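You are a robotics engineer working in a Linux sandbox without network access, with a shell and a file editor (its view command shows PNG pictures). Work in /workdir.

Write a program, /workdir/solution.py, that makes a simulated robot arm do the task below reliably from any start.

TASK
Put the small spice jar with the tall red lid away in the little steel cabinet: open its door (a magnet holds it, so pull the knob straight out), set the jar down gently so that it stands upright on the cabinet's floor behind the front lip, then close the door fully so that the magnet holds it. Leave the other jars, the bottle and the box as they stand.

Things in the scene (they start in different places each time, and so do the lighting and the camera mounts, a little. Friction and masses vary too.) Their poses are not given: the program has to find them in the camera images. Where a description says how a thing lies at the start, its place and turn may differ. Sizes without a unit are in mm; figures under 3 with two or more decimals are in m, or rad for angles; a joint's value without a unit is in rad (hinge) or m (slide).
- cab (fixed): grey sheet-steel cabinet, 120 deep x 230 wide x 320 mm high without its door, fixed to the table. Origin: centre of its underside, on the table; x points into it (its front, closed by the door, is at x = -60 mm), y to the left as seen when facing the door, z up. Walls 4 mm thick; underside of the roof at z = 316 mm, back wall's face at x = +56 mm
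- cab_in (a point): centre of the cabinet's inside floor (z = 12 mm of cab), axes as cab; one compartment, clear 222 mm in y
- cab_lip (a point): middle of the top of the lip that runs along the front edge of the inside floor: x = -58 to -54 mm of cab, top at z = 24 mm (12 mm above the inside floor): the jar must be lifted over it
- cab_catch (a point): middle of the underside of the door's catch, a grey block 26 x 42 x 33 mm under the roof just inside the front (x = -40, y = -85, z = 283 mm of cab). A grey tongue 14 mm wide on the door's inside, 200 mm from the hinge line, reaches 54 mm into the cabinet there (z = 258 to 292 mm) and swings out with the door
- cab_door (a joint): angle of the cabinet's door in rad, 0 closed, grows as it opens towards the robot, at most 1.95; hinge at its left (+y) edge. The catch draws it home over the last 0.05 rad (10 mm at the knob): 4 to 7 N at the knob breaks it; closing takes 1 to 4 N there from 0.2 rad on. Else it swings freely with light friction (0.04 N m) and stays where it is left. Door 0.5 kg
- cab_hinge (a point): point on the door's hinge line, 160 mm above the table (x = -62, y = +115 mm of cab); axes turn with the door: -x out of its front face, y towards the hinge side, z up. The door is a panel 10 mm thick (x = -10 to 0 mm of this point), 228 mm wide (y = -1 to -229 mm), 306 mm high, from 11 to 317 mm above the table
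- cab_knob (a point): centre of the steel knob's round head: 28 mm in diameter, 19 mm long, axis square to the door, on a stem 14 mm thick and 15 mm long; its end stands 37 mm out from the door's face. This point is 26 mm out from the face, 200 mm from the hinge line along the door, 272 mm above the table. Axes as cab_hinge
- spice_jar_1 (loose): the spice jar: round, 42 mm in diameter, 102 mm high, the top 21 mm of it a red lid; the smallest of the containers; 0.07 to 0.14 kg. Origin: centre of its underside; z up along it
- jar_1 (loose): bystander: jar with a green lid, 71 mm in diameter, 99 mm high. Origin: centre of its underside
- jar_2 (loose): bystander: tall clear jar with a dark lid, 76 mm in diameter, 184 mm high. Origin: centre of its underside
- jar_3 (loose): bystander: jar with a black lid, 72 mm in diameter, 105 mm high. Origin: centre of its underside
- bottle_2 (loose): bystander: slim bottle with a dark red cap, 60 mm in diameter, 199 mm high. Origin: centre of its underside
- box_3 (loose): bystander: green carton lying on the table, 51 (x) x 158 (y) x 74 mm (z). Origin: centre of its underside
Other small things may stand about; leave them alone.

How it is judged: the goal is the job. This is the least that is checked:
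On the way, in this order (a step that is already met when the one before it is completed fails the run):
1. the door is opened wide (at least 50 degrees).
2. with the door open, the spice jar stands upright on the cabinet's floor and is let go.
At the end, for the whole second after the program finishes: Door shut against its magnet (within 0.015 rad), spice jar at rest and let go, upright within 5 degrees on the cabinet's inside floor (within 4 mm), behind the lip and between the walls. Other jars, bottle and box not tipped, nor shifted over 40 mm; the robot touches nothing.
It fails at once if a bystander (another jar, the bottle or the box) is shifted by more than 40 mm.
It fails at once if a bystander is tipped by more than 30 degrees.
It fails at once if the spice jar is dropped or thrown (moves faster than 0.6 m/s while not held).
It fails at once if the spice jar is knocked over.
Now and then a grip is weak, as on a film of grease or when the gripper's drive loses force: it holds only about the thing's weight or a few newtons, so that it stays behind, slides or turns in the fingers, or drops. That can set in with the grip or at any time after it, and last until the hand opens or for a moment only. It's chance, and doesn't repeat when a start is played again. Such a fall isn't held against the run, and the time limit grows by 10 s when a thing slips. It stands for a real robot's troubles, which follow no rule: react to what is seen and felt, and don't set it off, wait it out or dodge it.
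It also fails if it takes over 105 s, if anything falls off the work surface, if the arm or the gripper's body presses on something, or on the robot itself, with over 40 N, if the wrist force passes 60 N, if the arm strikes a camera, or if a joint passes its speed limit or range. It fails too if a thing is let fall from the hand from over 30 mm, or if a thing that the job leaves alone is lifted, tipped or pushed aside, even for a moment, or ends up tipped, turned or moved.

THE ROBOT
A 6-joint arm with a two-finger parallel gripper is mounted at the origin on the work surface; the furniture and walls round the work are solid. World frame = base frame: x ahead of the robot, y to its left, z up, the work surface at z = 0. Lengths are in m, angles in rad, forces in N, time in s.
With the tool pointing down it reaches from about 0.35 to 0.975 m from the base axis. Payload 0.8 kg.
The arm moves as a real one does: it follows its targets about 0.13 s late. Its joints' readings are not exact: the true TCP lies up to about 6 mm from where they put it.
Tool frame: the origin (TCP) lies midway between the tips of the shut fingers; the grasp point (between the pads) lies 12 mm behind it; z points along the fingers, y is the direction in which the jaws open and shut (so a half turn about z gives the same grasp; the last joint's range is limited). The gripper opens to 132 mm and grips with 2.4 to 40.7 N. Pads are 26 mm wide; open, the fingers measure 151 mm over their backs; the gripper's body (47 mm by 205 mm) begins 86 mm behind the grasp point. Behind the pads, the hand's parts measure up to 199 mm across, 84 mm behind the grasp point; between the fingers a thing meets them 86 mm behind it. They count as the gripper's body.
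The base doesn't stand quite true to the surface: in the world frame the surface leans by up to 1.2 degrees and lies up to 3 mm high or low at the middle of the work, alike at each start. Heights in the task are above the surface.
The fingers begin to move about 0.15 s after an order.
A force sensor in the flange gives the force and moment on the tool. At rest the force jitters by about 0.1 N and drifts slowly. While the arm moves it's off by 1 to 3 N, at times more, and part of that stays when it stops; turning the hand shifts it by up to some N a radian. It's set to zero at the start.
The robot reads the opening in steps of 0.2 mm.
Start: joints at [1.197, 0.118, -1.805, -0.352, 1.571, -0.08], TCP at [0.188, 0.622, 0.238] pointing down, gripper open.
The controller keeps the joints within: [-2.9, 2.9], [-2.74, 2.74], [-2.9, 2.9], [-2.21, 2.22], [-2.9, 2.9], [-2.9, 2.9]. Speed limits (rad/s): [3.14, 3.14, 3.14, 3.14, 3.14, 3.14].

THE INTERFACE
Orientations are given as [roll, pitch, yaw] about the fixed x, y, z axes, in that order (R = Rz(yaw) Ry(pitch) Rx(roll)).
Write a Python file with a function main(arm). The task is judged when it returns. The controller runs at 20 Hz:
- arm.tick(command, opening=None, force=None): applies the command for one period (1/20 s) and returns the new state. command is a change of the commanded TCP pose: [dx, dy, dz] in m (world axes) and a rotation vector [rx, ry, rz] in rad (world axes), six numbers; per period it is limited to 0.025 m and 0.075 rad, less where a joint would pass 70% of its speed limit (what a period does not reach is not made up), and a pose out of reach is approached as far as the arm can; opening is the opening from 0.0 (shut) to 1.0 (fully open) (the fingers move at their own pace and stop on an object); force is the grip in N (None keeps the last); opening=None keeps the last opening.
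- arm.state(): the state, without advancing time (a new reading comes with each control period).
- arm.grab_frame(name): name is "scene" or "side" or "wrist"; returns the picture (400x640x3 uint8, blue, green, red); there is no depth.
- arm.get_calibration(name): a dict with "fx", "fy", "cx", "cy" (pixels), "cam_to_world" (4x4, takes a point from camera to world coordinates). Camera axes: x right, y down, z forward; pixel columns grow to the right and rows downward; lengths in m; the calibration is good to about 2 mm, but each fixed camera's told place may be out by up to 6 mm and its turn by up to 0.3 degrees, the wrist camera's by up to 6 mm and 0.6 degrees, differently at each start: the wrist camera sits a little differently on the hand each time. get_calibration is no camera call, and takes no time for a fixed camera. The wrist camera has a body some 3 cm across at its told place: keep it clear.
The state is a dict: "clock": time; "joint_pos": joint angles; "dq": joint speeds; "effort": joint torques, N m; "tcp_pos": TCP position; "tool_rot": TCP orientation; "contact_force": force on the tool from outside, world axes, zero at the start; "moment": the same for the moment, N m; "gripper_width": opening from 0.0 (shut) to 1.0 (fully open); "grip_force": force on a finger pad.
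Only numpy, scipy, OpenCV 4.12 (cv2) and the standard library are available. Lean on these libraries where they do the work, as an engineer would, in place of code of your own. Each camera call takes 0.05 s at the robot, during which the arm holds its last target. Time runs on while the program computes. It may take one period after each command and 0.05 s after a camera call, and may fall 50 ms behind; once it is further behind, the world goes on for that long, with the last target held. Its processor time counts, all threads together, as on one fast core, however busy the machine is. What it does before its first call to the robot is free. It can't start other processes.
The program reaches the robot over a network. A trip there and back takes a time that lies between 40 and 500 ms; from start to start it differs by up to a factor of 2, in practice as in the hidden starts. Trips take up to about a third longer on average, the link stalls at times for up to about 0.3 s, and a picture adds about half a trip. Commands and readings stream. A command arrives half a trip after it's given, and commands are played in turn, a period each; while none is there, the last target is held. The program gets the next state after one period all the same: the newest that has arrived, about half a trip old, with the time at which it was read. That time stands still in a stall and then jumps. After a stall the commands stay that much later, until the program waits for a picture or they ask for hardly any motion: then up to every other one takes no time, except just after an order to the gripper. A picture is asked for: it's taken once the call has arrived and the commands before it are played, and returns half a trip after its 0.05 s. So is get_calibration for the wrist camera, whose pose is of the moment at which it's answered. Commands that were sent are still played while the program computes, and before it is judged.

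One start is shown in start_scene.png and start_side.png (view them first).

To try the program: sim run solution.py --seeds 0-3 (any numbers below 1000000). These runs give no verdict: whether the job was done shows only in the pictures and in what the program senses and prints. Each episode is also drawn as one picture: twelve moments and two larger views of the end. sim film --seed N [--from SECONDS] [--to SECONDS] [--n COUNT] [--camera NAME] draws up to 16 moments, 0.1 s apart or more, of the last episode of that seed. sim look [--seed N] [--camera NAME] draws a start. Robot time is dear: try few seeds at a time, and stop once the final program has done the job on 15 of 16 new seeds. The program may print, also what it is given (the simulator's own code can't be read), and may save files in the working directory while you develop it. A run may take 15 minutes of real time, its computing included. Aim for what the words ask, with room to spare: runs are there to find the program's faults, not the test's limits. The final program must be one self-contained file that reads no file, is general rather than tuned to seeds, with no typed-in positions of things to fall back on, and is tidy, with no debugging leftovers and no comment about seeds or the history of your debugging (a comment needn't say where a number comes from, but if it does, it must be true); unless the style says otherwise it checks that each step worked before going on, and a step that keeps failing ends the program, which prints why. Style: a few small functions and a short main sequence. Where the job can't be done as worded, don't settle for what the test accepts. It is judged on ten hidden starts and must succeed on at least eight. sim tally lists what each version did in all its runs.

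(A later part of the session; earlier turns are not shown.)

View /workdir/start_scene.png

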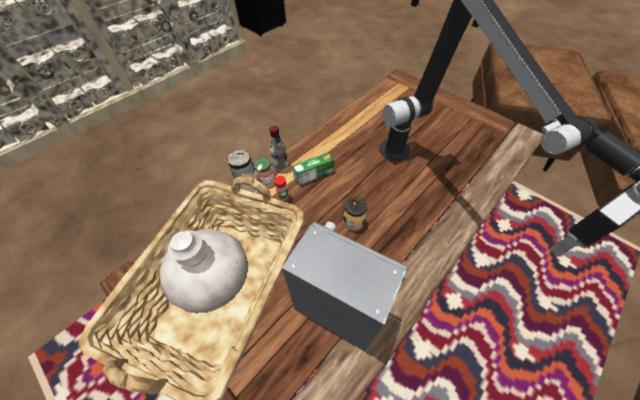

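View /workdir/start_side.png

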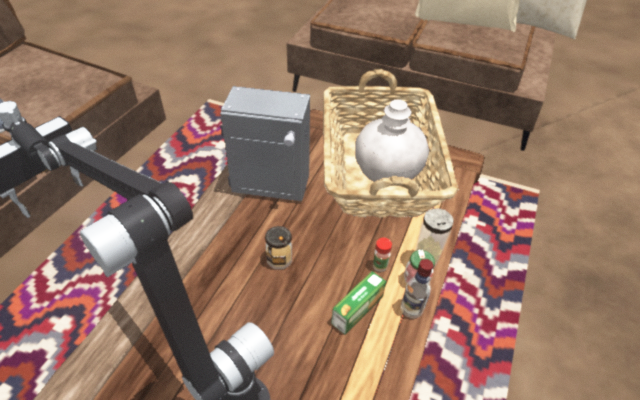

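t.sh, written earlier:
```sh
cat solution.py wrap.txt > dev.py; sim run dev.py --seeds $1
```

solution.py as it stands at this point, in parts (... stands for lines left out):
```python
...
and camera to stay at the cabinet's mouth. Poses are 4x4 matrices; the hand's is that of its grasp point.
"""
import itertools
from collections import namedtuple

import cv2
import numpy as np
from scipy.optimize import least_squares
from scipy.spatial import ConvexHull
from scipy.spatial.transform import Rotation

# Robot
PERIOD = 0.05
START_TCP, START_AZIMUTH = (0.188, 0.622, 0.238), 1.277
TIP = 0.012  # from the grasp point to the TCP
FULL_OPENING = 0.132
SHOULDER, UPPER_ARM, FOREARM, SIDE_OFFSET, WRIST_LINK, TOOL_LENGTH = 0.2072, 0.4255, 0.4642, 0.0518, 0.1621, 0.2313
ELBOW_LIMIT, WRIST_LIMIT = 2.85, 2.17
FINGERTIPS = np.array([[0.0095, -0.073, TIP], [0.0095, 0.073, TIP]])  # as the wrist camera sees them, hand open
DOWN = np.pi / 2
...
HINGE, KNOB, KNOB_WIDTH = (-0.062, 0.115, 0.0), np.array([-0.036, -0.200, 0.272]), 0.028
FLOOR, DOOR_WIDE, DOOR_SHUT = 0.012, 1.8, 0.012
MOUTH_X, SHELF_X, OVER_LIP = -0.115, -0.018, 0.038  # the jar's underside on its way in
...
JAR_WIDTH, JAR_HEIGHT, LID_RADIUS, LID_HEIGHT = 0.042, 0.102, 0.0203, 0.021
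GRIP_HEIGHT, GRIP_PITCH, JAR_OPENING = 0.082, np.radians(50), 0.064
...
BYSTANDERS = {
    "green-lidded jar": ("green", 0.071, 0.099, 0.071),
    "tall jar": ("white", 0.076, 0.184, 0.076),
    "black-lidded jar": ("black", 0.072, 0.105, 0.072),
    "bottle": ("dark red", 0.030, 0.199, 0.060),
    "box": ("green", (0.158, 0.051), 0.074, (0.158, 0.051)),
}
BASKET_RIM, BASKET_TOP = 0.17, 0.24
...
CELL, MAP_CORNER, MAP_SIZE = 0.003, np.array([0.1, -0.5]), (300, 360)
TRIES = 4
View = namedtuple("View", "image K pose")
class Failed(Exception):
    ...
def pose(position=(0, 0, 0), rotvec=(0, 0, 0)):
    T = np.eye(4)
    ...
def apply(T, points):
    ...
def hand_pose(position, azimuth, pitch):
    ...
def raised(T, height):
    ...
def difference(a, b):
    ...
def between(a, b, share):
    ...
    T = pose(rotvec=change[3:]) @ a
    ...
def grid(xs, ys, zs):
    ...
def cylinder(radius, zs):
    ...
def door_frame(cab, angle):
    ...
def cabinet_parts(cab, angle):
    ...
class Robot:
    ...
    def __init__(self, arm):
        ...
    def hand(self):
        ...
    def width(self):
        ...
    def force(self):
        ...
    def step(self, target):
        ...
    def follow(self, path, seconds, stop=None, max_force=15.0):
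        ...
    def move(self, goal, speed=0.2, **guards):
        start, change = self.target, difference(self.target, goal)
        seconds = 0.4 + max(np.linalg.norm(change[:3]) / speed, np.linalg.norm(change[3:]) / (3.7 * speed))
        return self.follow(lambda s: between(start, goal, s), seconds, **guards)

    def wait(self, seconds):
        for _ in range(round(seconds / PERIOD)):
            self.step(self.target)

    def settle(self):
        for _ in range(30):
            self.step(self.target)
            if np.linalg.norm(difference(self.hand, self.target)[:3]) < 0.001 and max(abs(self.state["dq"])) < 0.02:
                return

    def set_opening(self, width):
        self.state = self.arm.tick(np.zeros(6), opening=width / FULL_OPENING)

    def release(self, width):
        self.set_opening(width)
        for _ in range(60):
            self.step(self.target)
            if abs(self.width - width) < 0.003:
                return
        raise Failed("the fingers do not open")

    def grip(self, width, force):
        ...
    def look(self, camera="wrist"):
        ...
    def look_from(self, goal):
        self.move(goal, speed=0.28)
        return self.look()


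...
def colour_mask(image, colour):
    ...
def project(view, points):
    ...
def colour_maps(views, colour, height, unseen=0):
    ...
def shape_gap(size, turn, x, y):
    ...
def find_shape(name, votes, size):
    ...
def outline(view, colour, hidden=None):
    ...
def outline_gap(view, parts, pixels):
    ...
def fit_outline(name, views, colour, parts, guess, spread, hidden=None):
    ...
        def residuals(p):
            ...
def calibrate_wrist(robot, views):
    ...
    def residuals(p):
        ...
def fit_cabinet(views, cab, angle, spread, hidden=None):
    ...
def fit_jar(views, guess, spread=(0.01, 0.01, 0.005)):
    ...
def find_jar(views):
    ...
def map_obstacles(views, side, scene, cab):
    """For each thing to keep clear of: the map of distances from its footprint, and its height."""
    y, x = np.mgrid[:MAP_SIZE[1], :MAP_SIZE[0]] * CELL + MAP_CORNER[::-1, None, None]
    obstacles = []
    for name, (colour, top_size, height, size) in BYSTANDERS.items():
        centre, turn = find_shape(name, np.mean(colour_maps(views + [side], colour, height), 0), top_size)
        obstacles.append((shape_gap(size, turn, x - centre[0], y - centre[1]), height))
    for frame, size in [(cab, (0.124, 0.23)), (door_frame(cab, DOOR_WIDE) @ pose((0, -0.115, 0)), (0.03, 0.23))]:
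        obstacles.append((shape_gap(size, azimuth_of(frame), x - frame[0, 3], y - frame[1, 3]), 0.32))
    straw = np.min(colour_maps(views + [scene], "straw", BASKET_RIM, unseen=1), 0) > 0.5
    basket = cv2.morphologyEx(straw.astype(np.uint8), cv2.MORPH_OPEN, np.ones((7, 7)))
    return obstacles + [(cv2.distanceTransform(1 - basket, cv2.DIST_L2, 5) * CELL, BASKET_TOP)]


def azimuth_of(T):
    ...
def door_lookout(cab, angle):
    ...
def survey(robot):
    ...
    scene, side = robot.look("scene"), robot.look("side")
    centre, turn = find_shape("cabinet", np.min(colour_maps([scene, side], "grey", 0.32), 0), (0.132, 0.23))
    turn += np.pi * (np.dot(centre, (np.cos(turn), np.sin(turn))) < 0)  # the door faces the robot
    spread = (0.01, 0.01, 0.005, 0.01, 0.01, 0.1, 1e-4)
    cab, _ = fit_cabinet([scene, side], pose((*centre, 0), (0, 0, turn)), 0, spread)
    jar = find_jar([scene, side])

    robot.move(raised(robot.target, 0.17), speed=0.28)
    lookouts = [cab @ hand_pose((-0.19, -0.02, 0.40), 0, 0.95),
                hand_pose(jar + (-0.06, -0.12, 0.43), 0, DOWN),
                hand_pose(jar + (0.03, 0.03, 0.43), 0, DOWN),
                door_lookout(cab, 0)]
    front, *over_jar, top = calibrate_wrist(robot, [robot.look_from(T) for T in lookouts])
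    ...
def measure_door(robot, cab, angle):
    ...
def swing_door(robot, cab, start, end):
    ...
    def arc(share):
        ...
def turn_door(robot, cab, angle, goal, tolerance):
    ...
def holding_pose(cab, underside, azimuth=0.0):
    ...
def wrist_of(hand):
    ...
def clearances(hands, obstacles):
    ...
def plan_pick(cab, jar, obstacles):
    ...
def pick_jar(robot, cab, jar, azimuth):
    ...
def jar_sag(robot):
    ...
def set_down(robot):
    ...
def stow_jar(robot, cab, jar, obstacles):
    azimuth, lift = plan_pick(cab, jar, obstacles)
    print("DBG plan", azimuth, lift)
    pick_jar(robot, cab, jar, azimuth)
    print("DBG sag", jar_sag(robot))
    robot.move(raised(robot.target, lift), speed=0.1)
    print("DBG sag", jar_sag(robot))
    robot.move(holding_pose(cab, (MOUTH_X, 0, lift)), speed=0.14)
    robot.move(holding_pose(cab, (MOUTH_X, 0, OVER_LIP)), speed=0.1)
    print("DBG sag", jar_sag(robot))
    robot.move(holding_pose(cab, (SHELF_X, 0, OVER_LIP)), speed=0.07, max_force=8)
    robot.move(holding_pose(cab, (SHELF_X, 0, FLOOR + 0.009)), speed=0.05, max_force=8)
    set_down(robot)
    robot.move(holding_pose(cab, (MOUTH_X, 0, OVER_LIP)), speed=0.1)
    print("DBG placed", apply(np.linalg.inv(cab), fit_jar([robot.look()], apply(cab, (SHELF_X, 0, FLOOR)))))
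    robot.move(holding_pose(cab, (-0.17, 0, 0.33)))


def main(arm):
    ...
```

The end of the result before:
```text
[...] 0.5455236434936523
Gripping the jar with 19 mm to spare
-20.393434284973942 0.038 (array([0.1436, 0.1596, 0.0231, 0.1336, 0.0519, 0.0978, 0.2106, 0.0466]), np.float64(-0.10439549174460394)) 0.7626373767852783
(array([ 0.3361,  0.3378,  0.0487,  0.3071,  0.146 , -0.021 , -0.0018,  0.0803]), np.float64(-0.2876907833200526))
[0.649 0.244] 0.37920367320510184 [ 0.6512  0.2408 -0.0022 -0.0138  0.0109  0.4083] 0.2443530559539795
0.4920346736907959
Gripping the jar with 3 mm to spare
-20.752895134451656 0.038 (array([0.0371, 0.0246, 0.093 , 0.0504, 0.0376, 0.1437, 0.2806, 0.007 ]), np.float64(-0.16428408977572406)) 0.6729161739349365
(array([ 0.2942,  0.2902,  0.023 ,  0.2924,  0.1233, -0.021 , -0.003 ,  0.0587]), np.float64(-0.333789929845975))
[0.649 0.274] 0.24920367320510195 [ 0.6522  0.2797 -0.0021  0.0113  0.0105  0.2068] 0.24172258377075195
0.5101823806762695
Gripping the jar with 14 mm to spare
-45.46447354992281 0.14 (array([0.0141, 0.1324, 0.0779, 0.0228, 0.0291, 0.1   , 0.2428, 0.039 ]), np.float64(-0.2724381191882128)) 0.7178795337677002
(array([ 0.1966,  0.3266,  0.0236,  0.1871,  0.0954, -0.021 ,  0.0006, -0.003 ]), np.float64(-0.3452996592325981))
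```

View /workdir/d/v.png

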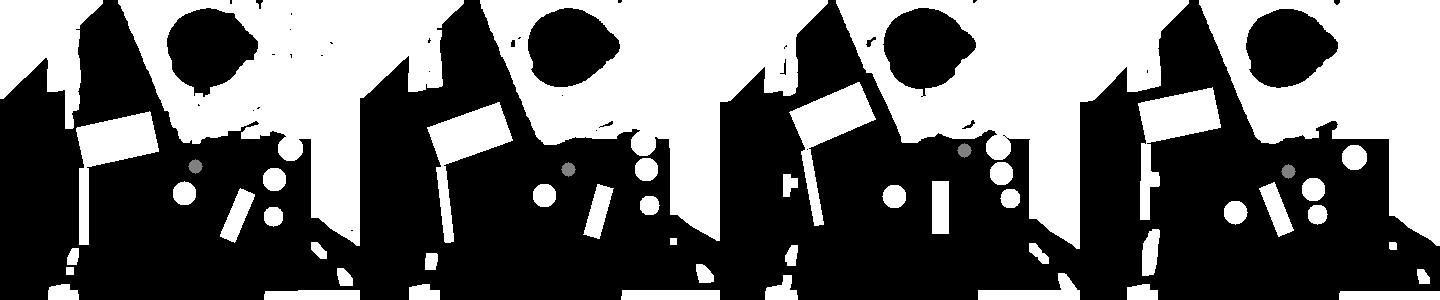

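```bash
cd /workdir; python3 - <<'E'
s=open('solution.py').read()
s=s.replace('''    basket = cv2.morphologyEx(straw.astype(np.uint8), cv2.MORPH_OPEN, np.ones((7, 7)))
    return obstacles + [(cv2.distanceTransform(1 - basket, cv2.DIST_L2, 5) * CELL, BASKET_TOP)]''','''    patches, _ = ndimage.label(ndimage.binary_opening(straw, np.ones((7, 7))))
    basket = patches == np.bincount(patches.ravel(), weights=patches.ravel() > 0).argmax()
    return obstacles + [(ndimage.distance_transform_edt(~basket) * CELL, BASKET_TOP)]''').replace("from scipy.opt","from scipy import ndimage\nfrom scipy.opt")
open('solution.py','w').write(s)
E
sh t.sh 11
```

```text
seed 11: ran (52.18 s, 0.86 s of it while the program computed)
  peaks (forces smoothed over 0.04 s; joint_speed as a share of its limit): {'wrist_N': 26.13, 'joint_speed': 0.73}
  printed:
    DBG [0.581  0.23   0.0035 0.0017 0.002  0.2122] [ 0.5032 -0.0043  0.0044] 11.1167
    The door stands at 1.811 rad
    DBG t 23.825
    Gripping the jar with 18 mm to spare
    DBG plan -0.4825766344140304 0.038
    DBG sag [ 0.0057 -0.0001 -0.0008]
    DBG sag [ 0.0072 -0.0013  0.0027]
    DBG sag [0.0069 0.0022 0.0018]
    DBG touch depth 0.018000000000000002 -0.01144788905369619
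    Stopped: the hand ran into something
    d/r_18769001.pk
seed 11 drawn, picture: /workdir/pics/film_6_11.png
1 run
```

```bash
cd /workdir; cat > v.py <<'E'
import sys,pickle,numpy as np,cv2,glob,os
import matplotlib
E
python3 -c "import matplotlib" ; cat > v.py <<'E'
import sys,pickle,numpy as np,cv2,glob,os
np.set_printoptions(precision=4,suppress=True,linewidth=200)
L=pickle.load(open(sys.argv[1],'rb'))
if len(sys.argv)>2:
    a,b=map(float,sys.argv[2:4]);st=int(sys.argv[4]) if len(sys.argv)>4 else 1
    P=np.array([.188,.622,.238])
    for i,(c,k,s) in enumerate(L['t']):
        P=P+c[:3]
        if a<=s['clock']<=b and (i%st==0 or k): print('%.2f'%s['clock'],P,((s['tcp_pos']-P)*1000).round(1),np.round(s['contact_force'],1),np.round(s['moment'],2),'w%.1f g%.1f'%(s['gripper_width']*132,s['grip_force']),k or '')
else:
    I=[cv2.putText(im.copy(),'%.1f'%s['clock'],(5,20),0,.7,(0,255,255),2) for n,im,s in L['f'][2:]]
    while len(I)%3: I.append(I[0]*0)
    cv2.imwrite('d/v.png',np.vstack([np.hstack(I[i:i+3]) for i in range(0,len(I),3)]))
E
python3 v.py d/r_18769001.pk;python3 v.py d/r_18769001.pk 13 22 3; python3 v.py d/r_18769001.pk 41 53 2
```

View /workdir/d/v.png

View /workdir/pics/film_6_11.png

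```text
13.03 [0.5037 0.1259 0.348 ] [-0.3 -1.1  1.9] [-1.2  0.4  0.4] [-0.02 -0.    0.01] w60.0 g0.0 
13.11 [0.5037 0.1259 0.3393] [-0.2  0.9 11.4] [-1.8  0.4  1.1] [-0.01 -0.01  0.02] w60.0 g0.0 
13.31 [0.5037 0.1259 0.3243] [ 1.   1.6 26.4] [-0.8  0.9  0.3] [-0.01 -0.01  0.02] w60.0 g0.0 
13.47 [0.5037 0.1259 0.3055] [ 2.4  2.3 40.8] [-1.6  0.4  0.7] [-0.01 -0.01  0.01] w60.0 g0.0 
13.62 [0.5037 0.1259 0.2867] [ 0.7  1.6 40.7] [-1.6  0.8  0.5] [-0.01  0.    0.02] w60.0 g0.0 
13.78 [0.5037 0.1259 0.2718] [ 0.4  0.8 36.1] [-1.3  1.8  0.7] [-0.01 -0.01  0.02] w60.0 g0.0 
13.93 [0.5037 0.1259 0.2631] [ 0.2  0.3 25.4] [-1.   1.4  0.3] [-0.01 -0.01  0.02] w60.0 g0.0 
14.07 [0.5037 0.1259 0.2606] [ 0.   0.2 12.6] [-1.4  0.8  0.9] [-0.01 -0.02  0.01] w60.0 g0.0 
14.21 [0.5037 0.1259 0.2605] [0.1 0.2 4.4] [-1.7  0.9  0.2] [-0.01 -0.01  0.02] w60.0 g0.0 
14.38 [0.5037 0.1259 0.2605] [0.3 0.1 1. ] [-1.6  0.8  0.2] [-0.01 -0.02  0.02] w60.0 g0.0 
14.53 [0.5037 0.1259 0.2605] [0.5 0.1 0.9] [-1.3  0.7  1. ] [-0.01 -0.01  0.01] w60.0 g0.0 
14.62 [0.5037 0.1259 0.2605] [0.4 0.1 0.8] [-1.5  0.6  0.3] [-0.   -0.02  0.02] w60.0 g0.0 {'opening': 0.0, 'force': 30}
14.68 [0.5037 0.1259 0.2605] [0.4 0.1 0.7] [-1.3  0.9  1.1] [-0.   -0.01  0.01] w60.0 g0.0 
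14.82 [0.5037 0.1259 0.2605] [0.3 0.  0.7] [-1.2  0.8  1.1] [ 0.   -0.02  0.02] w60.0 g0.0 
14.97 [0.5037 0.1259 0.2605] [0.3 0.  0.6] [-1.1  0.7  1.1] [-0.   -0.02  0.01] w39.3 g0.0 
15.11 [0.5037 0.1259 0.2605] [ 0.5 -1.1  0.6] [-1.   1.   0.8] [-0.04 -0.01  0.01] w27.2 g30.0 
15.11 [0.5037 0.1259 0.2605] [ 0.5 -1.1  0.6] [-1.   1.   0.8] [-0.04 -0.01  0.01] w27.2 g30.0 
15.43 [0.5036 0.1259 0.2605] [ 0.5 -1.1  0.6] [-0.7  1.4  0.3] [-0.04 -0.04  0.02] w27.2 g30.0 
15.57 [0.5033 0.1259 0.2605] [ 0.9 -1.1  0.6] [-1.9  0.8  1.1] [-0.06  0.13  0.02] w27.2 g30.0 
15.72 [0.5022 0.1259 0.2605] [ 2.  -1.1  0.6] [-1.5  1.   1.2] [-0.07  0.14  0.01] w27.2 g30.0 
15.87 [0.5    0.1258 0.2605] [ 4.2 -1.   0.6] [-2.1  0.6  2.8] [-0.13  0.21  0.02] w27.2 g30.0 
16.02 [0.4964 0.1258 0.2605] [ 7.7 -1.   0.6] [1.7 1.  1.9] [-0.09 -0.5   0.19] w27.2 g30.0 
16.17 [0.4913 0.1258 0.2606] [11.1 -1.   0.6] [ 7.1  2.1 -0.8] [ 0.06 -1.51  0.36] w27.2 g30.0 
16.32 [0.4846 0.1261 0.2606] [13.7 -1.4  0.6] [ 7.9  2.3 -0.8] [ 0.08 -1.62  0.39] w27.2 g30.0 
16.47 [0.4761 0.1268 0.2606] [14.1 -1.8  0.6] [-2.9  2.   3.7] [-0.14  0.08  0.18] w27.2 g30.0 
16.62 [0.4659 0.1281 0.2606] [15.4 -2.5  0.5] [-1.6  1.6  3.5] [-0.18  0.07  0.12] w27.2 g30.0 
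16.77 [0.4541 0.1303 0.2607] [17.8 -3.7  0.5] [-1.6  1.8  3.2] [-0.17 -0.01  0.1 ] w27.2 g30.0 
16.92 [0.441  0.1336 0.2607] [20.6 -5.3  0.5] [-1.   2.   2.7] [-0.15 -0.01  0.09] w27.2 g30.0 
17.07 [0.4266 0.1383 0.2607] [21.7 -7.   0.5] [-1.3  1.3  2.3] [-0.15 -0.02  0.09] w27.2 g30.0 
17.22 [0.4115 0.1445 0.2608] [23.9 -9.4  0.5] [-1.1  1.2  3.2] [-0.14 -0.01  0.07] w27.2 g30.0 
17.37 [0.3959 0.1526 0.2608] [ 24.7 -12.    0.5] [-1.5  2.8  3.1] [-0.13 -0.03  0.08] w27.2 g30.0 
17.51 [0.3803 0.1625 0.2609] [ 25.7 -15.1   0.4] [0.1 2.3 2.7] [-0.11 -0.04  0.07] w27.2 g30.0 
17.68 [0.3651 0.1742 0.2609] [ 23.5 -16.7   0.4] [0.5 1.9 2.3] [-0.07 -0.08  0.06] w27.2 g30.0 
17.82 [0.3508 0.1876 0.261 ] [ 23.2 -19.7   0.4] [1.5 3.1 4. ] [-0.04 -0.13  0.06] w27.2 g30.0 
17.97 [0.3378 0.2024 0.261 ] [ 21.4 -21.9   0.3] [0.3 3.3 1.8] [ 0.01 -0.2   0.05] w27.2 g30.0 
18.12 [0.3263 0.2184 0.2611] [ 19.1 -23.7   0.3] [0.7 3.1 1.5] [ 0.08 -0.29  0.05] w27.2 g30.0 
18.27 [0.3167 0.2352 0.2611] [ 16.5 -25.    0.2] [2.7 4.7 0.7] [ 0.15 -0.44  0.07] w27.2 g30.0 
18.43 [0.3091 0.2523 0.2612] [ 13.  -25.    0.2] [ 7.1  6.5 -2.9] [ 0.58 -1.19  0.1 ] w27.2 g30.0 
18.54 [0.3037 0.2695 0.2612] [ 12.  -30.1   0.1] [8.1 6.6 0.5] [ 0.69 -1.28  0.26] w27.2 g30.0 
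18.73 [0.3001 0.2859 0.2612] [  7.2 -27.    0. ] [5.8 6.8 3.1] [ 0.55 -0.93  0.23] w27.2 g30.0 
18.88 [0.2979 0.3012 0.2612] [  7.5 -36.5  -0. ] [2.8 2.4 5.9] [ 0.16 -0.25  0.53] w27.2 g30.0 
19.02 [0.2966 0.3151 0.2614] [  4.5 -36.   -0.2] [4.6 5.  2.6] [ 0.3  -0.73  0.22] w27.2 g30.0 
19.18 [0.2963 0.3275 0.2615] [  1.4 -31.8  -0.3] [1.8 4.  6.3] [ 0.14 -0.23  0.23] w27.2 g30.0 
19.32 [0.2965 0.3382 0.2617] [ -0.6 -29.2  -0.6] [2.3 4.  5.6] [ 0.12 -0.22  0.22] w27.2 g30.0 
19.48 [0.2972 0.3471 0.2618] [ -2.1 -24.6  -0.7] [1.2 3.3 4.2] [ 0.13 -0.21  0.24] w27.2 g30.0 
19.62 [0.2979 0.3543 0.2619] [ -3.  -20.7  -0.8] [1.4 3.1 4.6] [ 0.15 -0.23  0.27] w27.2 g30.0 
19.77 [0.2987 0.3599 0.262 ] [ -3.3 -16.9  -1. ] [2.5 3.4 4. ] [ 0.16 -0.24  0.28] w27.2 g30.0 
19.92 [0.2994 0.3638 0.262 ] [ -3.4 -13.5  -1. ] [1.8 3.4 4.7] [ 0.17 -0.24  0.3 ] w27.2 g30.0 
20.03 [0.2999 0.3663 0.2621] [ -3.2 -10.9  -1. ] [1.4 3.6 3.3] [ 0.21 -0.27  0.32] w27.2 g30.0 
20.22 [0.3001 0.3677 0.2621] [-2.5 -5.5 -1. ] [1.  4.6 3.5] [ 0.18 -0.21  0.27] w27.2 g30.0 
20.34 [0.3003 0.3683 0.2621] [-2.1 -3.  -1. ] [0.2 3.6 2.9] [ 0.16 -0.19  0.23] w27.2 g30.0 
20.52 [0.3003 0.3683 0.2621] [-1.7 -0.6 -1. ] [0.2 3.1 2.6] [ 0.13 -0.16  0.19] w27.2 g30.0 
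20.68 [0.3003 0.3683 0.2621] [-1.5  0.2 -1. ] [-0.6  3.4  1.9] [ 0.14 -0.07  0.17] w27.2 g30.0 
20.82 [0.3003 0.3683 0.2621] [-1.5  0.4 -1. ] [-1.1  3.5  1.8] [0.15 0.01 0.16] w27.2 g30.0 
20.98 [0.3003 0.3683 0.2621] [-1.4  0.4 -1. ] [-1.7  3.6  1.2] [0.16 0.09 0.15] w27.2 g30.0 {'opening': 0.45454545454545453}
21.12 [0.3003 0.3683 0.2621] [-1.4  0.4 -1. ] [-1.7  3.7  1.1] [0.17 0.16 0.15] w27.2 g30.0 
21.27 [0.3003 0.3683 0.2621] [ 1.6 -2.8 -1.3] [1.  2.8 0.9] [-0.03 -0.    0.01] w35.6 g0.0 
21.42 [0.3003 0.3683 0.2621] [ 3.8 -3.8 -0.6] [0.2 3.2 0.5] [-0.02 -0.    0.01] w57.5 g0.0 
21.57 [0.3003 0.3683 0.2653] [ 4.4 -3.8 -3.2] [ 0.3  2.5 -0. ] [-0.02 -0.    0.01] w59.8 g0.0 
21.72 [0.3003 0.3683 0.281 ] [  4.3  -3.5 -18.6] [-0.1  3.  -0.5] [-0.02 -0.    0.01] w60.0 g0.0 
21.88 [0.3003 0.3683 0.3071] [  2.9  -2.4 -39. ] [-0.2  3.5 -0.4] [-0.02  0.01  0.01] w60.0 g0.0 
41.09 [0.4764 0.2072 0.1145] [-2.9  9.5  1.9] [-3.4  0.3 -2.5] [-0.11  0.44  0.01] w40.7 g25.1 
41.17 [0.4764 0.2072 0.1145] [-2.9  9.6  1.9] [-2.9  0.4 -2.3] [-0.11  0.43  0.02] w40.7 g25.1 
41.29 [0.4764 0.2072 0.1145] [-2.9  9.6  1.9] [-3.1  0.  -2.3] [-0.1   0.44  0.01] w40.7 g25.1 
41.38 [0.4764 0.2072 0.1145] [-2.9  9.5  1.9] [-3.   0.3 -2.4] [-0.11  0.44  0.01] w40.7 g25.1 
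41.48 [0.4764 0.2072 0.1145] [-2.9  9.6  1.9] [-3.   0.6 -2.8] [-0.1   0.43  0.02] w40.7 g25.1 
41.59 [0.4764 0.2072 0.1145] [-2.9  9.6  1.9] [-2.9  0.1 -2.2] [-0.1   0.44  0.01] w40.7 g25.1 
41.69 [0.4764 0.2072 0.1145] [-2.9  9.5  1.9] [-3.2  0.1 -2.4] [-0.11  0.43  0.01] w40.7 g25.1 
42.10 [0.4764 0.2072 0.1145] [-2.9  9.5  1.9] [-3.1  0.6 -2.3] [-0.11  0.44  0.01] w40.7 g25.1 
42.19 [0.4768 0.2073 0.1145] [-3.4  9.5  1.9] [-3.1  0.3 -2.3] [-0.1   0.44  0.01] w40.7 g25.1 
42.30 [0.4784 0.2077 0.1145] [-4.9  9.1  1.9] [-3.1  0.4 -2. ] [-0.1   0.44  0.01] w40.7 g25.1 
42.40 [0.4815 0.2083 0.1145] [-7.7  8.6  1.9] [-3.   0.7 -2.3] [-0.12  0.44  0.01] w40.7 g25.1 
42.49 [0.4862 0.2094 0.1145] [-11.1   8.2   2.1] [-3.   0.3 -2.2] [-0.11  0.44  0.01] w40.7 g25.1 
42.60 [0.4925 0.2107 0.1145] [-14.9   8.1   2. ] [-3.2 -0.5 -2.1] [-0.11  0.44  0.01] w40.7 g25.1 
42.69 [0.5003 0.2124 0.1145] [-19.    8.1   1.9] [-3.8  0.5 -2.5] [-0.09  0.44  0.03] w40.7 g25.1 
42.80 [0.5092 0.2143 0.1145] [-21.4   7.2   1.9] [-3.4  0.4 -2.9] [-0.11  0.44  0.01] w40.7 g25.1 
42.89 [0.5188 0.2164 0.1144] [-24.    6.5   1.9] [-3.5  1.1 -1.6] [-0.1   0.44  0.02] w40.7 g25.1 
43.00 [0.5287 0.2185 0.1144] [-24.6   5.7   2. ] [-4.6  0.3 -1.9] [-0.11  0.43  0.01] w40.7 g25.1 
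43.10 [0.5383 0.2206 0.1144] [-25.1   5.3   1.8] [-3.2  0.4 -2.5] [-0.1   0.45  0.02] w40.7 g25.1 
43.20 [0.5472 0.2225 0.1144] [-24.2   5.1   1.9] [-3.6  0.4 -2.4] [-0.1   0.43  0.02] w40.7 g25.1 
43.30 [0.555  0.2242 0.1144] [-22.3   5.4   1.9] [-3.4  1.5 -2. ] [-0.1   0.44  0.01] w40.7 g25.1 
43.40 [0.5614 0.2256 0.1144] [-19.5   5.9   1.9] [-3.9  0.3 -1.9] [-0.1   0.43  0.01] w40.7 g25.1 
43.49 [0.5661 0.2266 0.1143] [-16.8   6.4   1.9] [-2.6  0.4 -2.8] [-0.1   0.43  0.02] w40.7 g25.1 
43.60 [0.5691 0.2272 0.1143] [-12.5   7.4   1.9] [-4.1 -0.2 -2.3] [-0.11  0.42  0.02] w40.7 g25.1 
43.69 [0.5707 0.2276 0.1143] [-9.3  8.1  1.9] [-3.4  0.  -2.2] [-0.1   0.42  0.01] w40.7 g25.1 
43.79 [0.5712 0.2277 0.1143] [-6.2  8.8  1.9] [-3.7  0.6 -2. ] [-0.1   0.41  0.02] w40.7 g25.1 
43.90 [0.5712 0.2277 0.1143] [-4.   9.3  1.9] [-3.6  0.3 -2.4] [-0.11  0.42  0.01] w40.7 g25.1 
44.00 [0.5712 0.2277 0.1134] [-3.5  9.6  2.8] [-4.6 -0.2 -2.3] [-0.1   0.46  0.08] w40.7 g25.1 
44.09 [0.5712 0.2277 0.1108] [-3.5  9.7  5.3] [-4.8 -0.5 -1.6] [-0.12  0.49  0.12] w40.7 g25.1 
44.20 [0.5712 0.2277 0.1069] [-3.4  9.9  8.5] [-6.2 -1.5 -0.5] [-0.07  0.5   0.21] w40.7 g25.1 
44.28 [0.5712 0.2277 0.1027] [-3.6  9.9 10.5] [-6.2 -1.7 -0.1] [-0.09  0.54  0.22] w40.7 g25.1 
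44.39 [0.5712 0.2277 0.0994] [-3.4 10.  10.6] [-6.7 -2.2  0.1] [-0.06  0.55  0.28] w40.7 g25.1 
44.49 [0.5712 0.2277 0.0977] [-3.5  9.8  8.1] [-7.9 -2.7 -0.2] [-0.06  0.59  0.32] w40.7 g25.1 
44.59 [0.5712 0.2277 0.0973] [-3.5  9.8  4.7] [-8.2 -2.7  0.8] [-0.05  0.59  0.34] w40.7 g25.1 
44.69 [0.5712 0.2277 0.0973] [-3.6  9.8  2.3] [-7.6 -2.6  0.3] [-0.04  0.6   0.34] w40.7 g25.1 
44.69 [0.5712 0.2277 0.0973] [-3.6  9.8  2.3] [-7.6 -2.6  0.3] [-0.04  0.6   0.34] w40.7 g25.1 
44.90 [0.5712 0.2277 0.0973] [-3.4  9.9  1.7] [-7.8 -2.9  0.2] [-0.03  0.6   0.35] w40.7 g25.1 
44.99 [0.5712 0.2277 0.0973] [-3.4  9.9  1.7] [-7.7 -3.   0.2] [-0.04  0.6   0.35] w40.7 g25.1 
45.09 [0.5712 0.2277 0.0973] [-3.4  9.9  1.7] [-7.6 -2.9 -0. ] [-0.04  0.6   0.35] w40.7 g25.1 
45.19 [0.5712 0.2277 0.0973] [-3.4  9.9  1.7] [-7.8 -2.9 -0.2] [-0.04  0.6   0.36] w40.7 g25.1 
45.30 [0.5712 0.2277 0.0973] [-3.4  9.9  1.7] [-8.  -2.9 -0.4] [-0.04  0.6   0.36] w40.7 g25.1 
45.40 [0.5712 0.2277 0.0973] [-3.4  9.9  1.7] [-8.  -3.  -0.1] [-0.04  0.6   0.36] w40.7 g25.1 
45.48 [0.5712 0.2277 0.0973] [-3.4  9.9  1.7] [-7.6 -3.2 -0.1] [-0.04  0.6   0.35] w40.7 g25.1 
45.60 [0.5712 0.2277 0.0973] [-3.4  9.9  1.7] [-8.  -3.  -0.1] [-0.04  0.6   0.35] w40.7 g25.1 
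45.69 [0.5712 0.2277 0.0973] [-3.4  9.9  1.7] [-7.7 -3.1 -0.1] [-0.04  0.6   0.35] w40.7 g25.1 
45.78 [0.5712 0.2277 0.0973] [-3.4  9.9  1.7] [-8.  -3.2 -0.5] [-0.04  0.6   0.35] w40.7 g25.1 
45.88 [0.5712 0.2277 0.0973] [-3.4  9.9  1.7] [-8.1 -3.2 -0.1] [-0.04  0.6   0.36] w40.7 g25.1 
45.99 [0.5712 0.2277 0.0973] [-3.4  9.9  1.7] [-7.8 -3.  -0.3] [-0.04  0.6   0.35] w40.7 g25.1 
46.09 [0.5712 0.2277 0.0973] [-3.4  9.9  1.7] [-8.1 -2.7 -0.7] [-0.04  0.6   0.36] w40.7 g25.1 
46.19 [0.5712 0.2277 0.0973] [-3.4  9.9  1.7] [-8.  -2.9 -0.4] [-0.03  0.6   0.36] w40.7 g25.1 
46.29 [0.5712 0.2277 0.0973] [-3.4  9.9  1.7] [-7.8 -3.2 -0.2] [-0.04  0.6   0.36] w40.7 g25.1 
46.40 [0.5712 0.2277 0.0969] [-3.4  9.9  2.1] [-8.  -2.9 -0.3] [-0.04  0.59  0.36] w40.7 g25.1 
46.50 [0.5712 0.2277 0.0961] [-3.4  9.9  2.9] [-7.7 -3.1 -0.3] [-0.04  0.6   0.36] w40.7 g25.1 
46.58 [0.5712 0.2277 0.0953] [-3.4  9.9  3.7] [-7.6 -3.1 -0. ] [-0.04  0.61  0.35] w40.7 g25.1 
46.70 [0.5712 0.2277 0.0945] [-3.5  9.8  3.6] [-7.4 -2.3 -0. ] [-0.04  0.6   0.33] w40.7 g25.1 
46.80 [0.5712 0.2277 0.0937] [-3.5  9.8  3.5] [-7.6 -2.4  0.1] [-0.03  0.58  0.33] w40.7 g25.1 
46.89 [0.5712 0.2277 0.0929] [-3.5  9.8  3.6] [-8.3 -2.8  0.1] [-0.04  0.6   0.36] w40.7 g25.1 
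46.99 [0.5712 0.2277 0.0921] [-3.3  9.9  4.1] [-8.6 -3.1  0.9] [-0.03  0.59  0.37] w40.7 g25.1 
47.10 [0.5712 0.2277 0.0913] [-3.4  9.8  3.7] [-8.2 -2.6  0.4] [-0.04  0.6   0.36] w40.7 g25.1 
47.19 [0.5712 0.2277 0.0905] [-3.4  9.8  3.7] [-7.4 -2.7  0.3] [-0.06  0.59  0.36] w40.7 g25.1 
47.30 [0.5712 0.2277 0.0897] [-3.6  9.7  3.3] [-7.4 -1.8  0.1] [-0.05  0.57  0.33] w40.7 g25.1 
47.39 [0.5712 0.2277 0.0889] [-3.6  9.7  3.4] [-8.1 -2.8  0.2] [-0.05  0.59  0.34] w40.7 g25.1 
47.50 [0.5712 0.2277 0.0881] [-3.3  9.9  4.1] [-8.6 -3.1  1. ] [-0.02  0.59  0.37] w40.7 g25.1 
47.60 [0.5712 0.2277 0.0873] [-3.3  9.9  4. ] [-8.2 -2.7  0.1] [-0.05  0.62  0.4 ] w40.7 g25.1 
47.70 [0.5712 0.2277 0.0865] [-3.4  9.9  3.8] [-7.9 -2.5  0.7] [-0.03  0.61  0.38] w40.7 g25.1 
47.80 [0.5712 0.2277 0.0857] [-3.2 10.   4.2] [-8.5 -2.7  0.6] [-0.04  0.61  0.41] w40.7 g25.1 
47.89 [0.5712 0.2277 0.0849] [-3.4  9.9  3.8] [-7.8 -2.   0.2] [-0.04  0.61  0.39] w40.7 g25.1 
48.00 [0.5712 0.2277 0.0841] [-3.3 10.   4. ] [-8.2 -2.3  0.8] [-0.01  0.6   0.39] w40.7 g25.1 
48.10 [0.5712 0.2277 0.0833] [-3.3  9.9  4. ] [-8.6 -2.8  0.1] [-0.05  0.61  0.4 ] w40.7 g25.1 
48.20 [0.5712 0.2277 0.0825] [-3.4  9.9  3.8] [-7.8 -3.1  0.2] [-0.02  0.61  0.39] w40.7 g25.1 
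48.30 [0.5712 0.2277 0.0817] [-3.2  9.9  4.1] [-9.2 -3.3  1.1] [-0.03  0.58  0.42] w40.7 g25.1 
48.40 [0.5712 0.2277 0.0809] [-2.9  9.9  4.9] [-9.  -2.5  1.9] [-0.07  0.5   0.45] w40.7 g25.2 
48.49 [0.5712 0.2277 0.0801] [-2.7 10.   5.7] [-10.1  -3.2   2.7] [-0.06  0.5   0.45] w40.7 g25.2 
48.59 [0.5712 0.2277 0.0793] [-2.5 10.1  6.5] [-10.3  -3.9   3.5] [-0.05  0.49  0.46] w40.7 g25.2 
48.68 [0.571  0.2283 0.0797] [-2.1  9.6  6.2] [-11.   -4.4   4.6] [-0.05  0.48  0.48] w40.7 g25.2 
48.80 [0.5704 0.2309 0.0814] [-1.2  7.   4.5] [-11.6  -4.8   5.6] [-0.04  0.43  0.5 ] w40.7 g25.2 
48.89 [0.5694 0.2346 0.0838] [-0.2  3.4  2.1] [-12.4  -5.    5.5] [-0.04  0.45  0.52] w40.7 g25.2 
49.00 [0.5688 0.2372 0.0855] [0.2 0.6 0.3] [-14.1  -6.2   5.9] [-0.05  0.48  0.68] w40.7 g25.2 
49.09 [0.5687 0.2378 0.0859] [-0.2 -0.3 -0.1] [-15.3  -7.6   5. ] [-0.1   0.51  0.9 ] w40.7 g25.2 
49.15 [0.5687 0.2378 0.0859] [-0.8 -0.7 -0.2] [-16.8 -11.7   4.6] [-0.17  0.78  1.01] w40.7 g25.0 {'opening': 0.48484848484848486}
49.20 [0.5687 0.2378 0.0859] [-1.8 -1.5 -0.1] [-19.6 -14.    5. ] [-0.27  1.05  0.85] w40.7 g25.0 
49.30 [0.5687 0.2378 0.0859] [-2.1 -2.1  0.3] [-21.6 -16.2   5.1] [-0.4   1.18  0.94] w40.7 g25.0 
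49.39 [0.5687 0.2378 0.0859] [-2.1 -2.2  0.3] [-22.1 -16.5   4.8] [-0.43  1.2   0.99] w40.9 g9.8 
49.50 [0.5687 0.2378 0.0859] [-2.1 -2.2  0.4] [-21.6 -16.    5.6] [-0.43  1.12  1.  ] w56.3 g0.0 
49.60 [0.5687 0.2378 0.0859] [-2.1 -2.2  0.4] [-22.  -15.5   5.2] [-0.44  1.13  1.  ] w63.1 g0.0 
49.70 [0.5684 0.2377 0.086 ] [-1.8 -2.1  0.3] [-22.1 -15.9   5.4] [-0.44  1.13  1.  ] w63.9 g0.0 
49.79 [0.5667 0.2371 0.0865] [-0.1 -1.6 -0.2] [-22.4 -15.7   5.1] [-0.45  1.13  1.  ] w63.9 g0.0 
49.90 [0.5628 0.2359 0.0877] [ 3.8 -0.3 -1.4] [-22.2 -15.8   5.4] [-0.45  1.13  1.01] w63.9 g0.0 
50.00 [0.5564 0.2337 0.0897] [10.   1.7 -3.4] [-21.9 -15.6   4.7] [-0.49  1.16  1.02] w63.9 g0.0 
50.10 [0.5477 0.2309 0.0924] [17.7  4.  -6.3] [-16.2 -10.7   2. ] [-0.48  0.99  0.78] w63.9 g0.0 
50.19 [0.5371 0.2274 0.0957] [26.   6.3 -9.7] [-4.4 -1.  -4.9] [-0.39  0.65  0.17] w63.9 g0.0 
50.29 [0.5383 0.2276 0.0952] [21.1  6.9 -2. ] [-1.1  0.6 -0.2] [-0.06  0.22  0.01] w63.9 g0.0 
50.40 [0.5438 0.229  0.0932] [1.6 5.  2.1] [-3.8 -0.3 -1.6] [-0.09  0.39  0.02] w63.9 g0.0 
50.50 [0.5524 0.2311 0.09  ] [-13.6   5.1   7.4] [-3.2  0.2 -1.4] [-0.07  0.35  0.02] w63.9 g0.0 
50.59 [0.5598 0.2329 0.0872] [-21.    2.5  10.1] [-2.9 -0.2 -1.3] [-0.12  0.33 -0.02] w63.9 g0.0 
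50.70 [0.563  0.2337 0.0861] [-18.8  -0.8   8.4] [-4.  -3.6  0.4] [-0.37  0.42 -0.05] w63.9 g0.0 
Traceback (most recent call last):
  File "<string>", line 1, in <module>
    import matplotlib
ModuleNotFoundError: No module named 'matplotlib'
```

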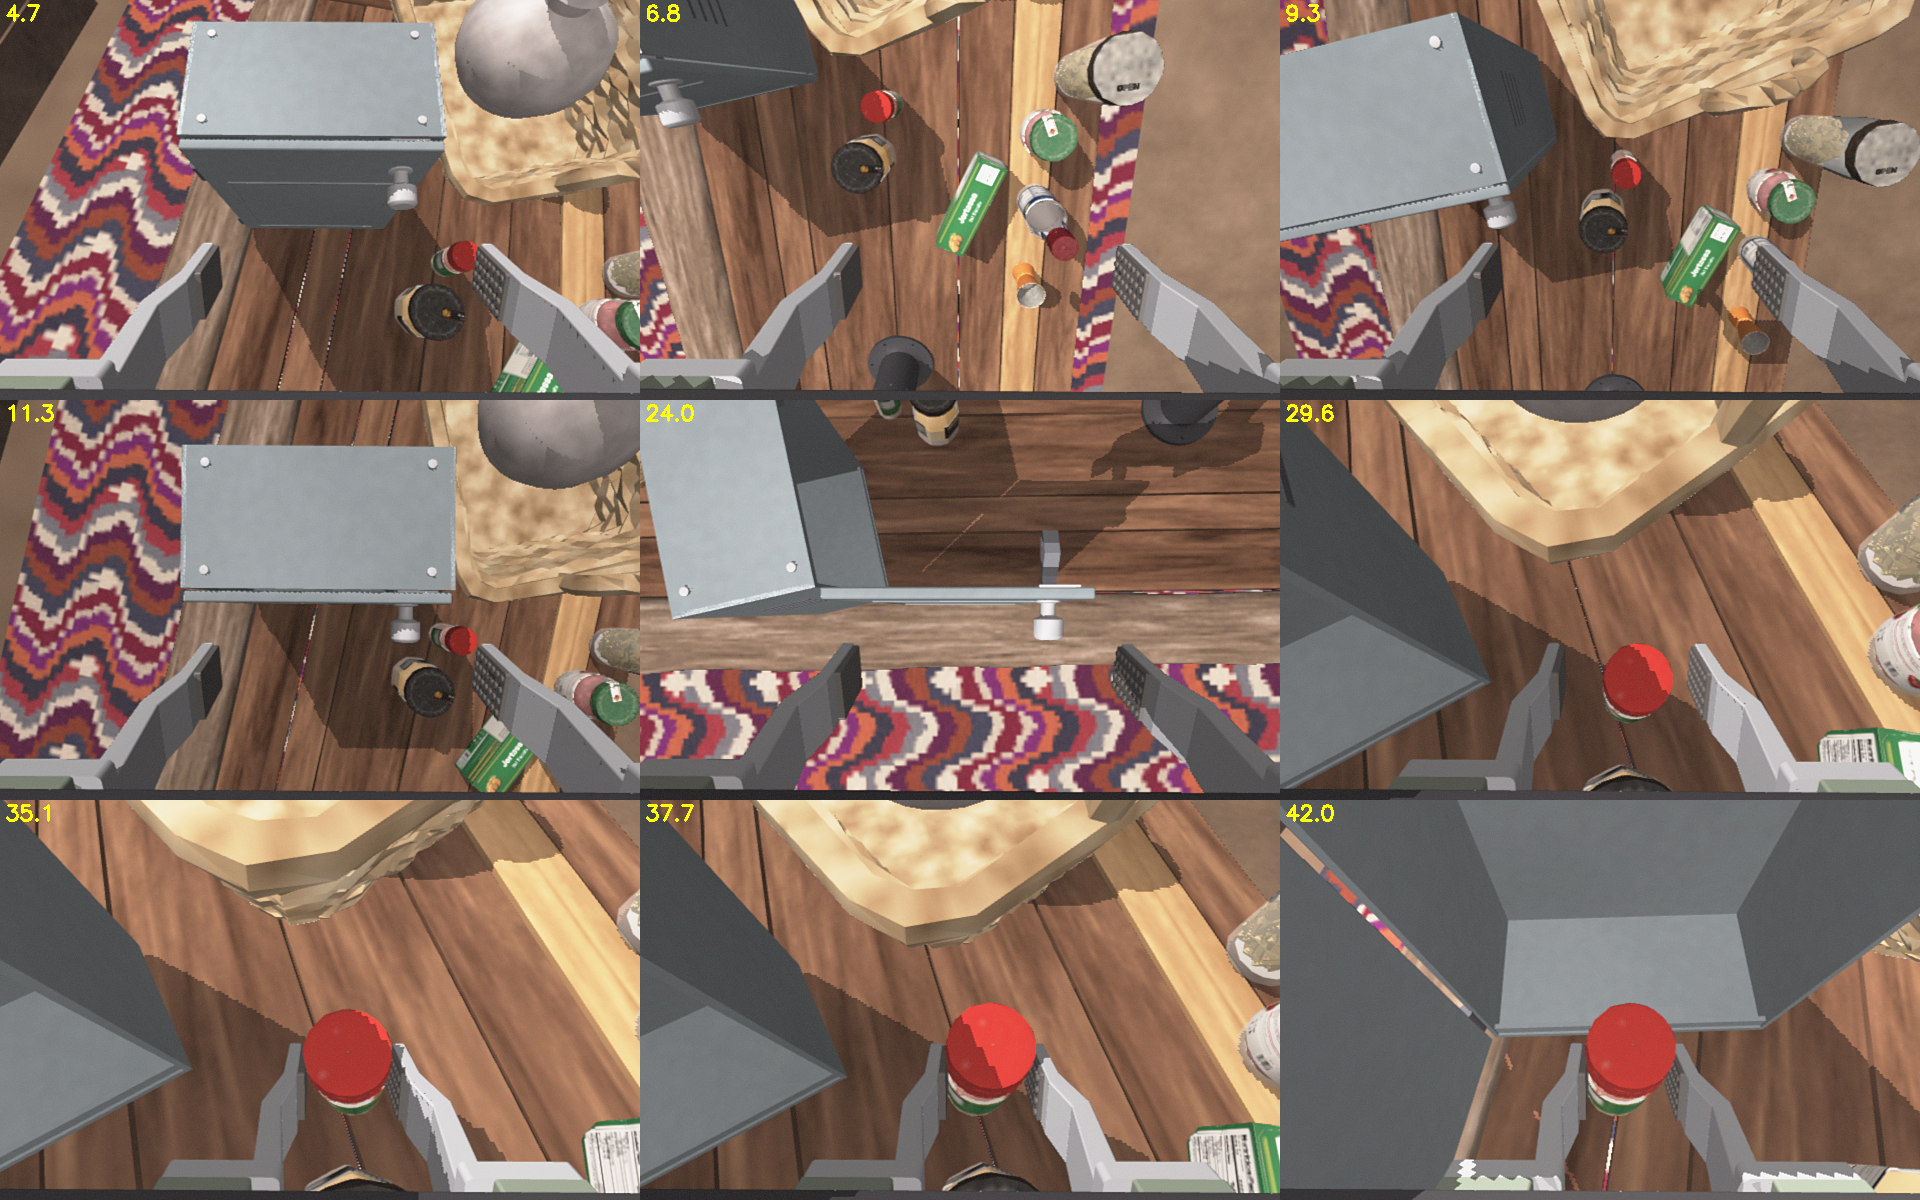

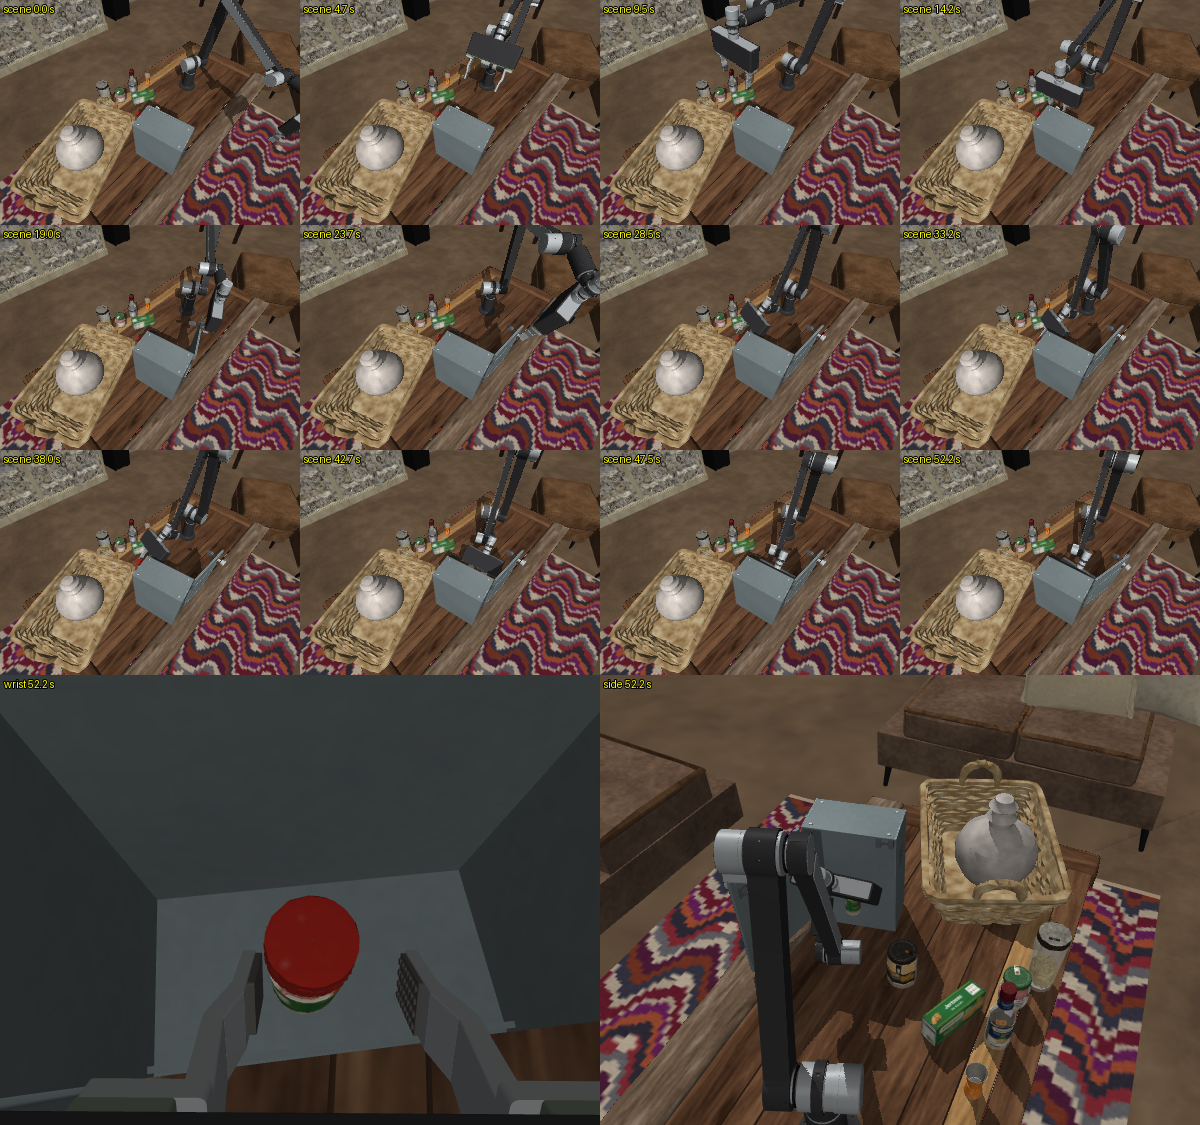

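```bash
cd /workdir; python3 - <<'E'
s=open('solution.py').read()
s=s.replace("(3.7 * speed)","(3 * speed)").replace("speed=0.28","speed=0.25")
s=s.replace('''    def settle(self):
        for _ in range(30):
            self.step(self.target)
            if np.linalg.norm(difference(self.hand, self.target)[:3]) < 0.001 and max(abs(self.state["dq"])) < 0.02:
                return
''','''    def settle(self):
        """Wait until the arm rests on its target; make up for commands that the controller cut short."""
        for _ in range(2):
            for _ in range(40):
                self.step(self.target)
                miss = abs(difference(self.hand, self.target))
                if max(miss[:3]) < 0.001 and max(miss[3:]) < 0.005 and max(abs(self.state["dq"])) < 0.02:
                    return
            print("DBG resync", miss)
            goal, self.target = self.target, self.hand
            self.move(goal)
''')
s=s.replace('''    print("DBG sag", jar_sag(robot))
    robot.move(raised(robot.target, lift)''','''    robot.move(raised(robot.target, lift)''')
s=s.replace('''    robot.move(holding_pose(cab, (SHELF_X, 0, OVER_LIP))''','''    print("DBG mouth", difference(np.eye(4), np.linalg.inv(cab) @ fit_cabinet([robot.look()], cab, DOOR_WIDE, (0.005, 0.005, 1e-5, 1e-5, 1e-5, 1e-5, 0.05))[0]))
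    robot.move(holding_pose(cab, (SHELF_X, 0, OVER_LIP))''')
open('solution.py','w').write(s)
E
sh t.sh 11,15,20,26
```

```text
seed 11: ran (62.82 s, 1.0 s of it while the program computed)
  peaks (forces smoothed over 0.04 s; joint_speed as a share of its limit): {'wrist_N': 10.54, 'joint_speed': 0.66}
  printed:
    DBG [ 0.5814  0.2294  0.0039 -0.0006  0.0005  0.2122] [ 0.5027 -0.0035  0.0037] 11.925
    The door stands at 1.812 rad
    DBG t 24.25
    Gripping the jar with 17 mm to spare
    DBG plan -0.4810006352767993 0.038
    DBG sag [-0.0003  0.0016 -0.0011]
    DBG sag [-0.0004  0.0017 -0.0017]
    DBG mouth [ 0.0001 -0.001   0.     -0.      0.     -0.    ]
    DBG touch depth 0.0196 -0.01602146379841543
    DBG placed [-0.0158  0.      0.0067]
    DBG t 46.5833
    The door stands at -0.001 rad
    The jar is put away and the door is shut
    d/r_18907521.pk
seed 15: ran (71.73 s, 1.0 s of it while the program computed)
  peaks (forces smoothed over 0.04 s; joint_speed as a share of its limit): {'wrist_N': 21.06, 'joint_speed': 0.4}
  printed:
    DBG resync [0.0006 0.0011 0.0004 0.0018 0.0012 0.0032]
    DBG resync [0.0004 0.0016 0.0001 0.0022 0.0007 0.0027]
    DBG [0.6475 0.2856 0.0018 0.0157 0.015  0.2194] [ 0.4806 -0.0524  0.0031] 16.1833
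    The door stands at 1.809 rad
    DBG t 28.5417
    Gripping the jar with 12 mm to spare
    DBG plan -1.2009160635848333 0.09
    DBG sag [0.0005 0.0008 0.0008]
    DBG sag [-0.0013 -0.0001 -0.0008]
    DBG mouth [ 0.0047 -0.0069  0.     -0.      0.      0.    ]
    DBG touch depth 0.013600000000000001 -0.008926330268605676
    DBG placed [ 0.0036  0.0003 -0.0111]
    DBG t 53.3
    DBG resync [0.0006 0.0021 0.0006 0.009  0.001  0.0031]
    The door stands at 0.001 rad
    The jar is put away and the door is shut
    d/r_18902278.pk
seed 20: ran (64.89 s, 1.01 s of it while the program computed)
  peaks (forces smoothed over 0.04 s; joint_speed as a share of its limit): {'wrist_N': 20.77, 'joint_speed': 0.53}
  printed:
    DBG [0.5908 0.257  0.0033 0.0096 0.0126 0.3656] [ 0.488  -0.0458  0.0034] 11.6333
    The door stands at 1.813 rad
    DBG t 23.9667
    Gripping the jar with 21 mm to spare
    DBG plan -0.9829230780436855 0.14
    DBG sag [-0.0004  0.0013 -0.0027]
    DBG sag [-0.002  -0.0003 -0.0043]
    DBG mouth [ 0.0029 -0.0058  0.      0.     -0.      0.    ]
    DBG touch depth 0.012 -0.007781538230785215
    DBG placed [-0.0158  0.0004  0.0072]
    DBG t 48.75
    The door stands at 0.002 rad
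    The jar is put away and the door is shut
    d/r_18908831.pk
seed 26: ran (68.37 s, 0.94 s of it while the program computed)
  peaks (forces smoothed over 0.04 s; joint_speed as a share of its limit): {'wrist_N': 17.09, 'joint_speed': 0.56}
  printed:
    DBG resync [0.0006 0.0033 0.0006 0.0049 0.0013 0.0041]
    DBG resync [0.0009 0.0033 0.     0.0037 0.0001 0.0051]
    DBG [0.6477 0.2481 0.0033 0.0123 0.0085 0.4167] [ 0.5498 -0.1524 -0.0022] 16.4083
    The door stands at 1.808 rad
    DBG t 28.6917
    Gripping the jar with 3 mm to spare
    DBG plan -0.7744546889299538 0.038
    DBG sag [-0.001   0.0007 -0.0002]
    DBG sag [-0.0011  0.     -0.0004]
    DBG mouth [ 0.0017 -0.0063  0.      0.     -0.      0.    ]
    DBG touch depth 0.0148 -0.010439927147420619
    DBG placed [-0.0154 -0.0008  0.0075]
    DBG t 52.0917
    The door stands at 0.001 rad
    The jar is put away and the door is shut
    d/r_18912036.pk
seed 11 drawn, picture: /workdir/pics/film_10_11.png
seed 15 drawn, picture: /workdir/pics/film_10_15.png
seed 20 drawn, picture: /workdir/pics/film_10_20.png
seed 26 drawn, picture: /workdir/pics/film_10_26.png
4 run
```

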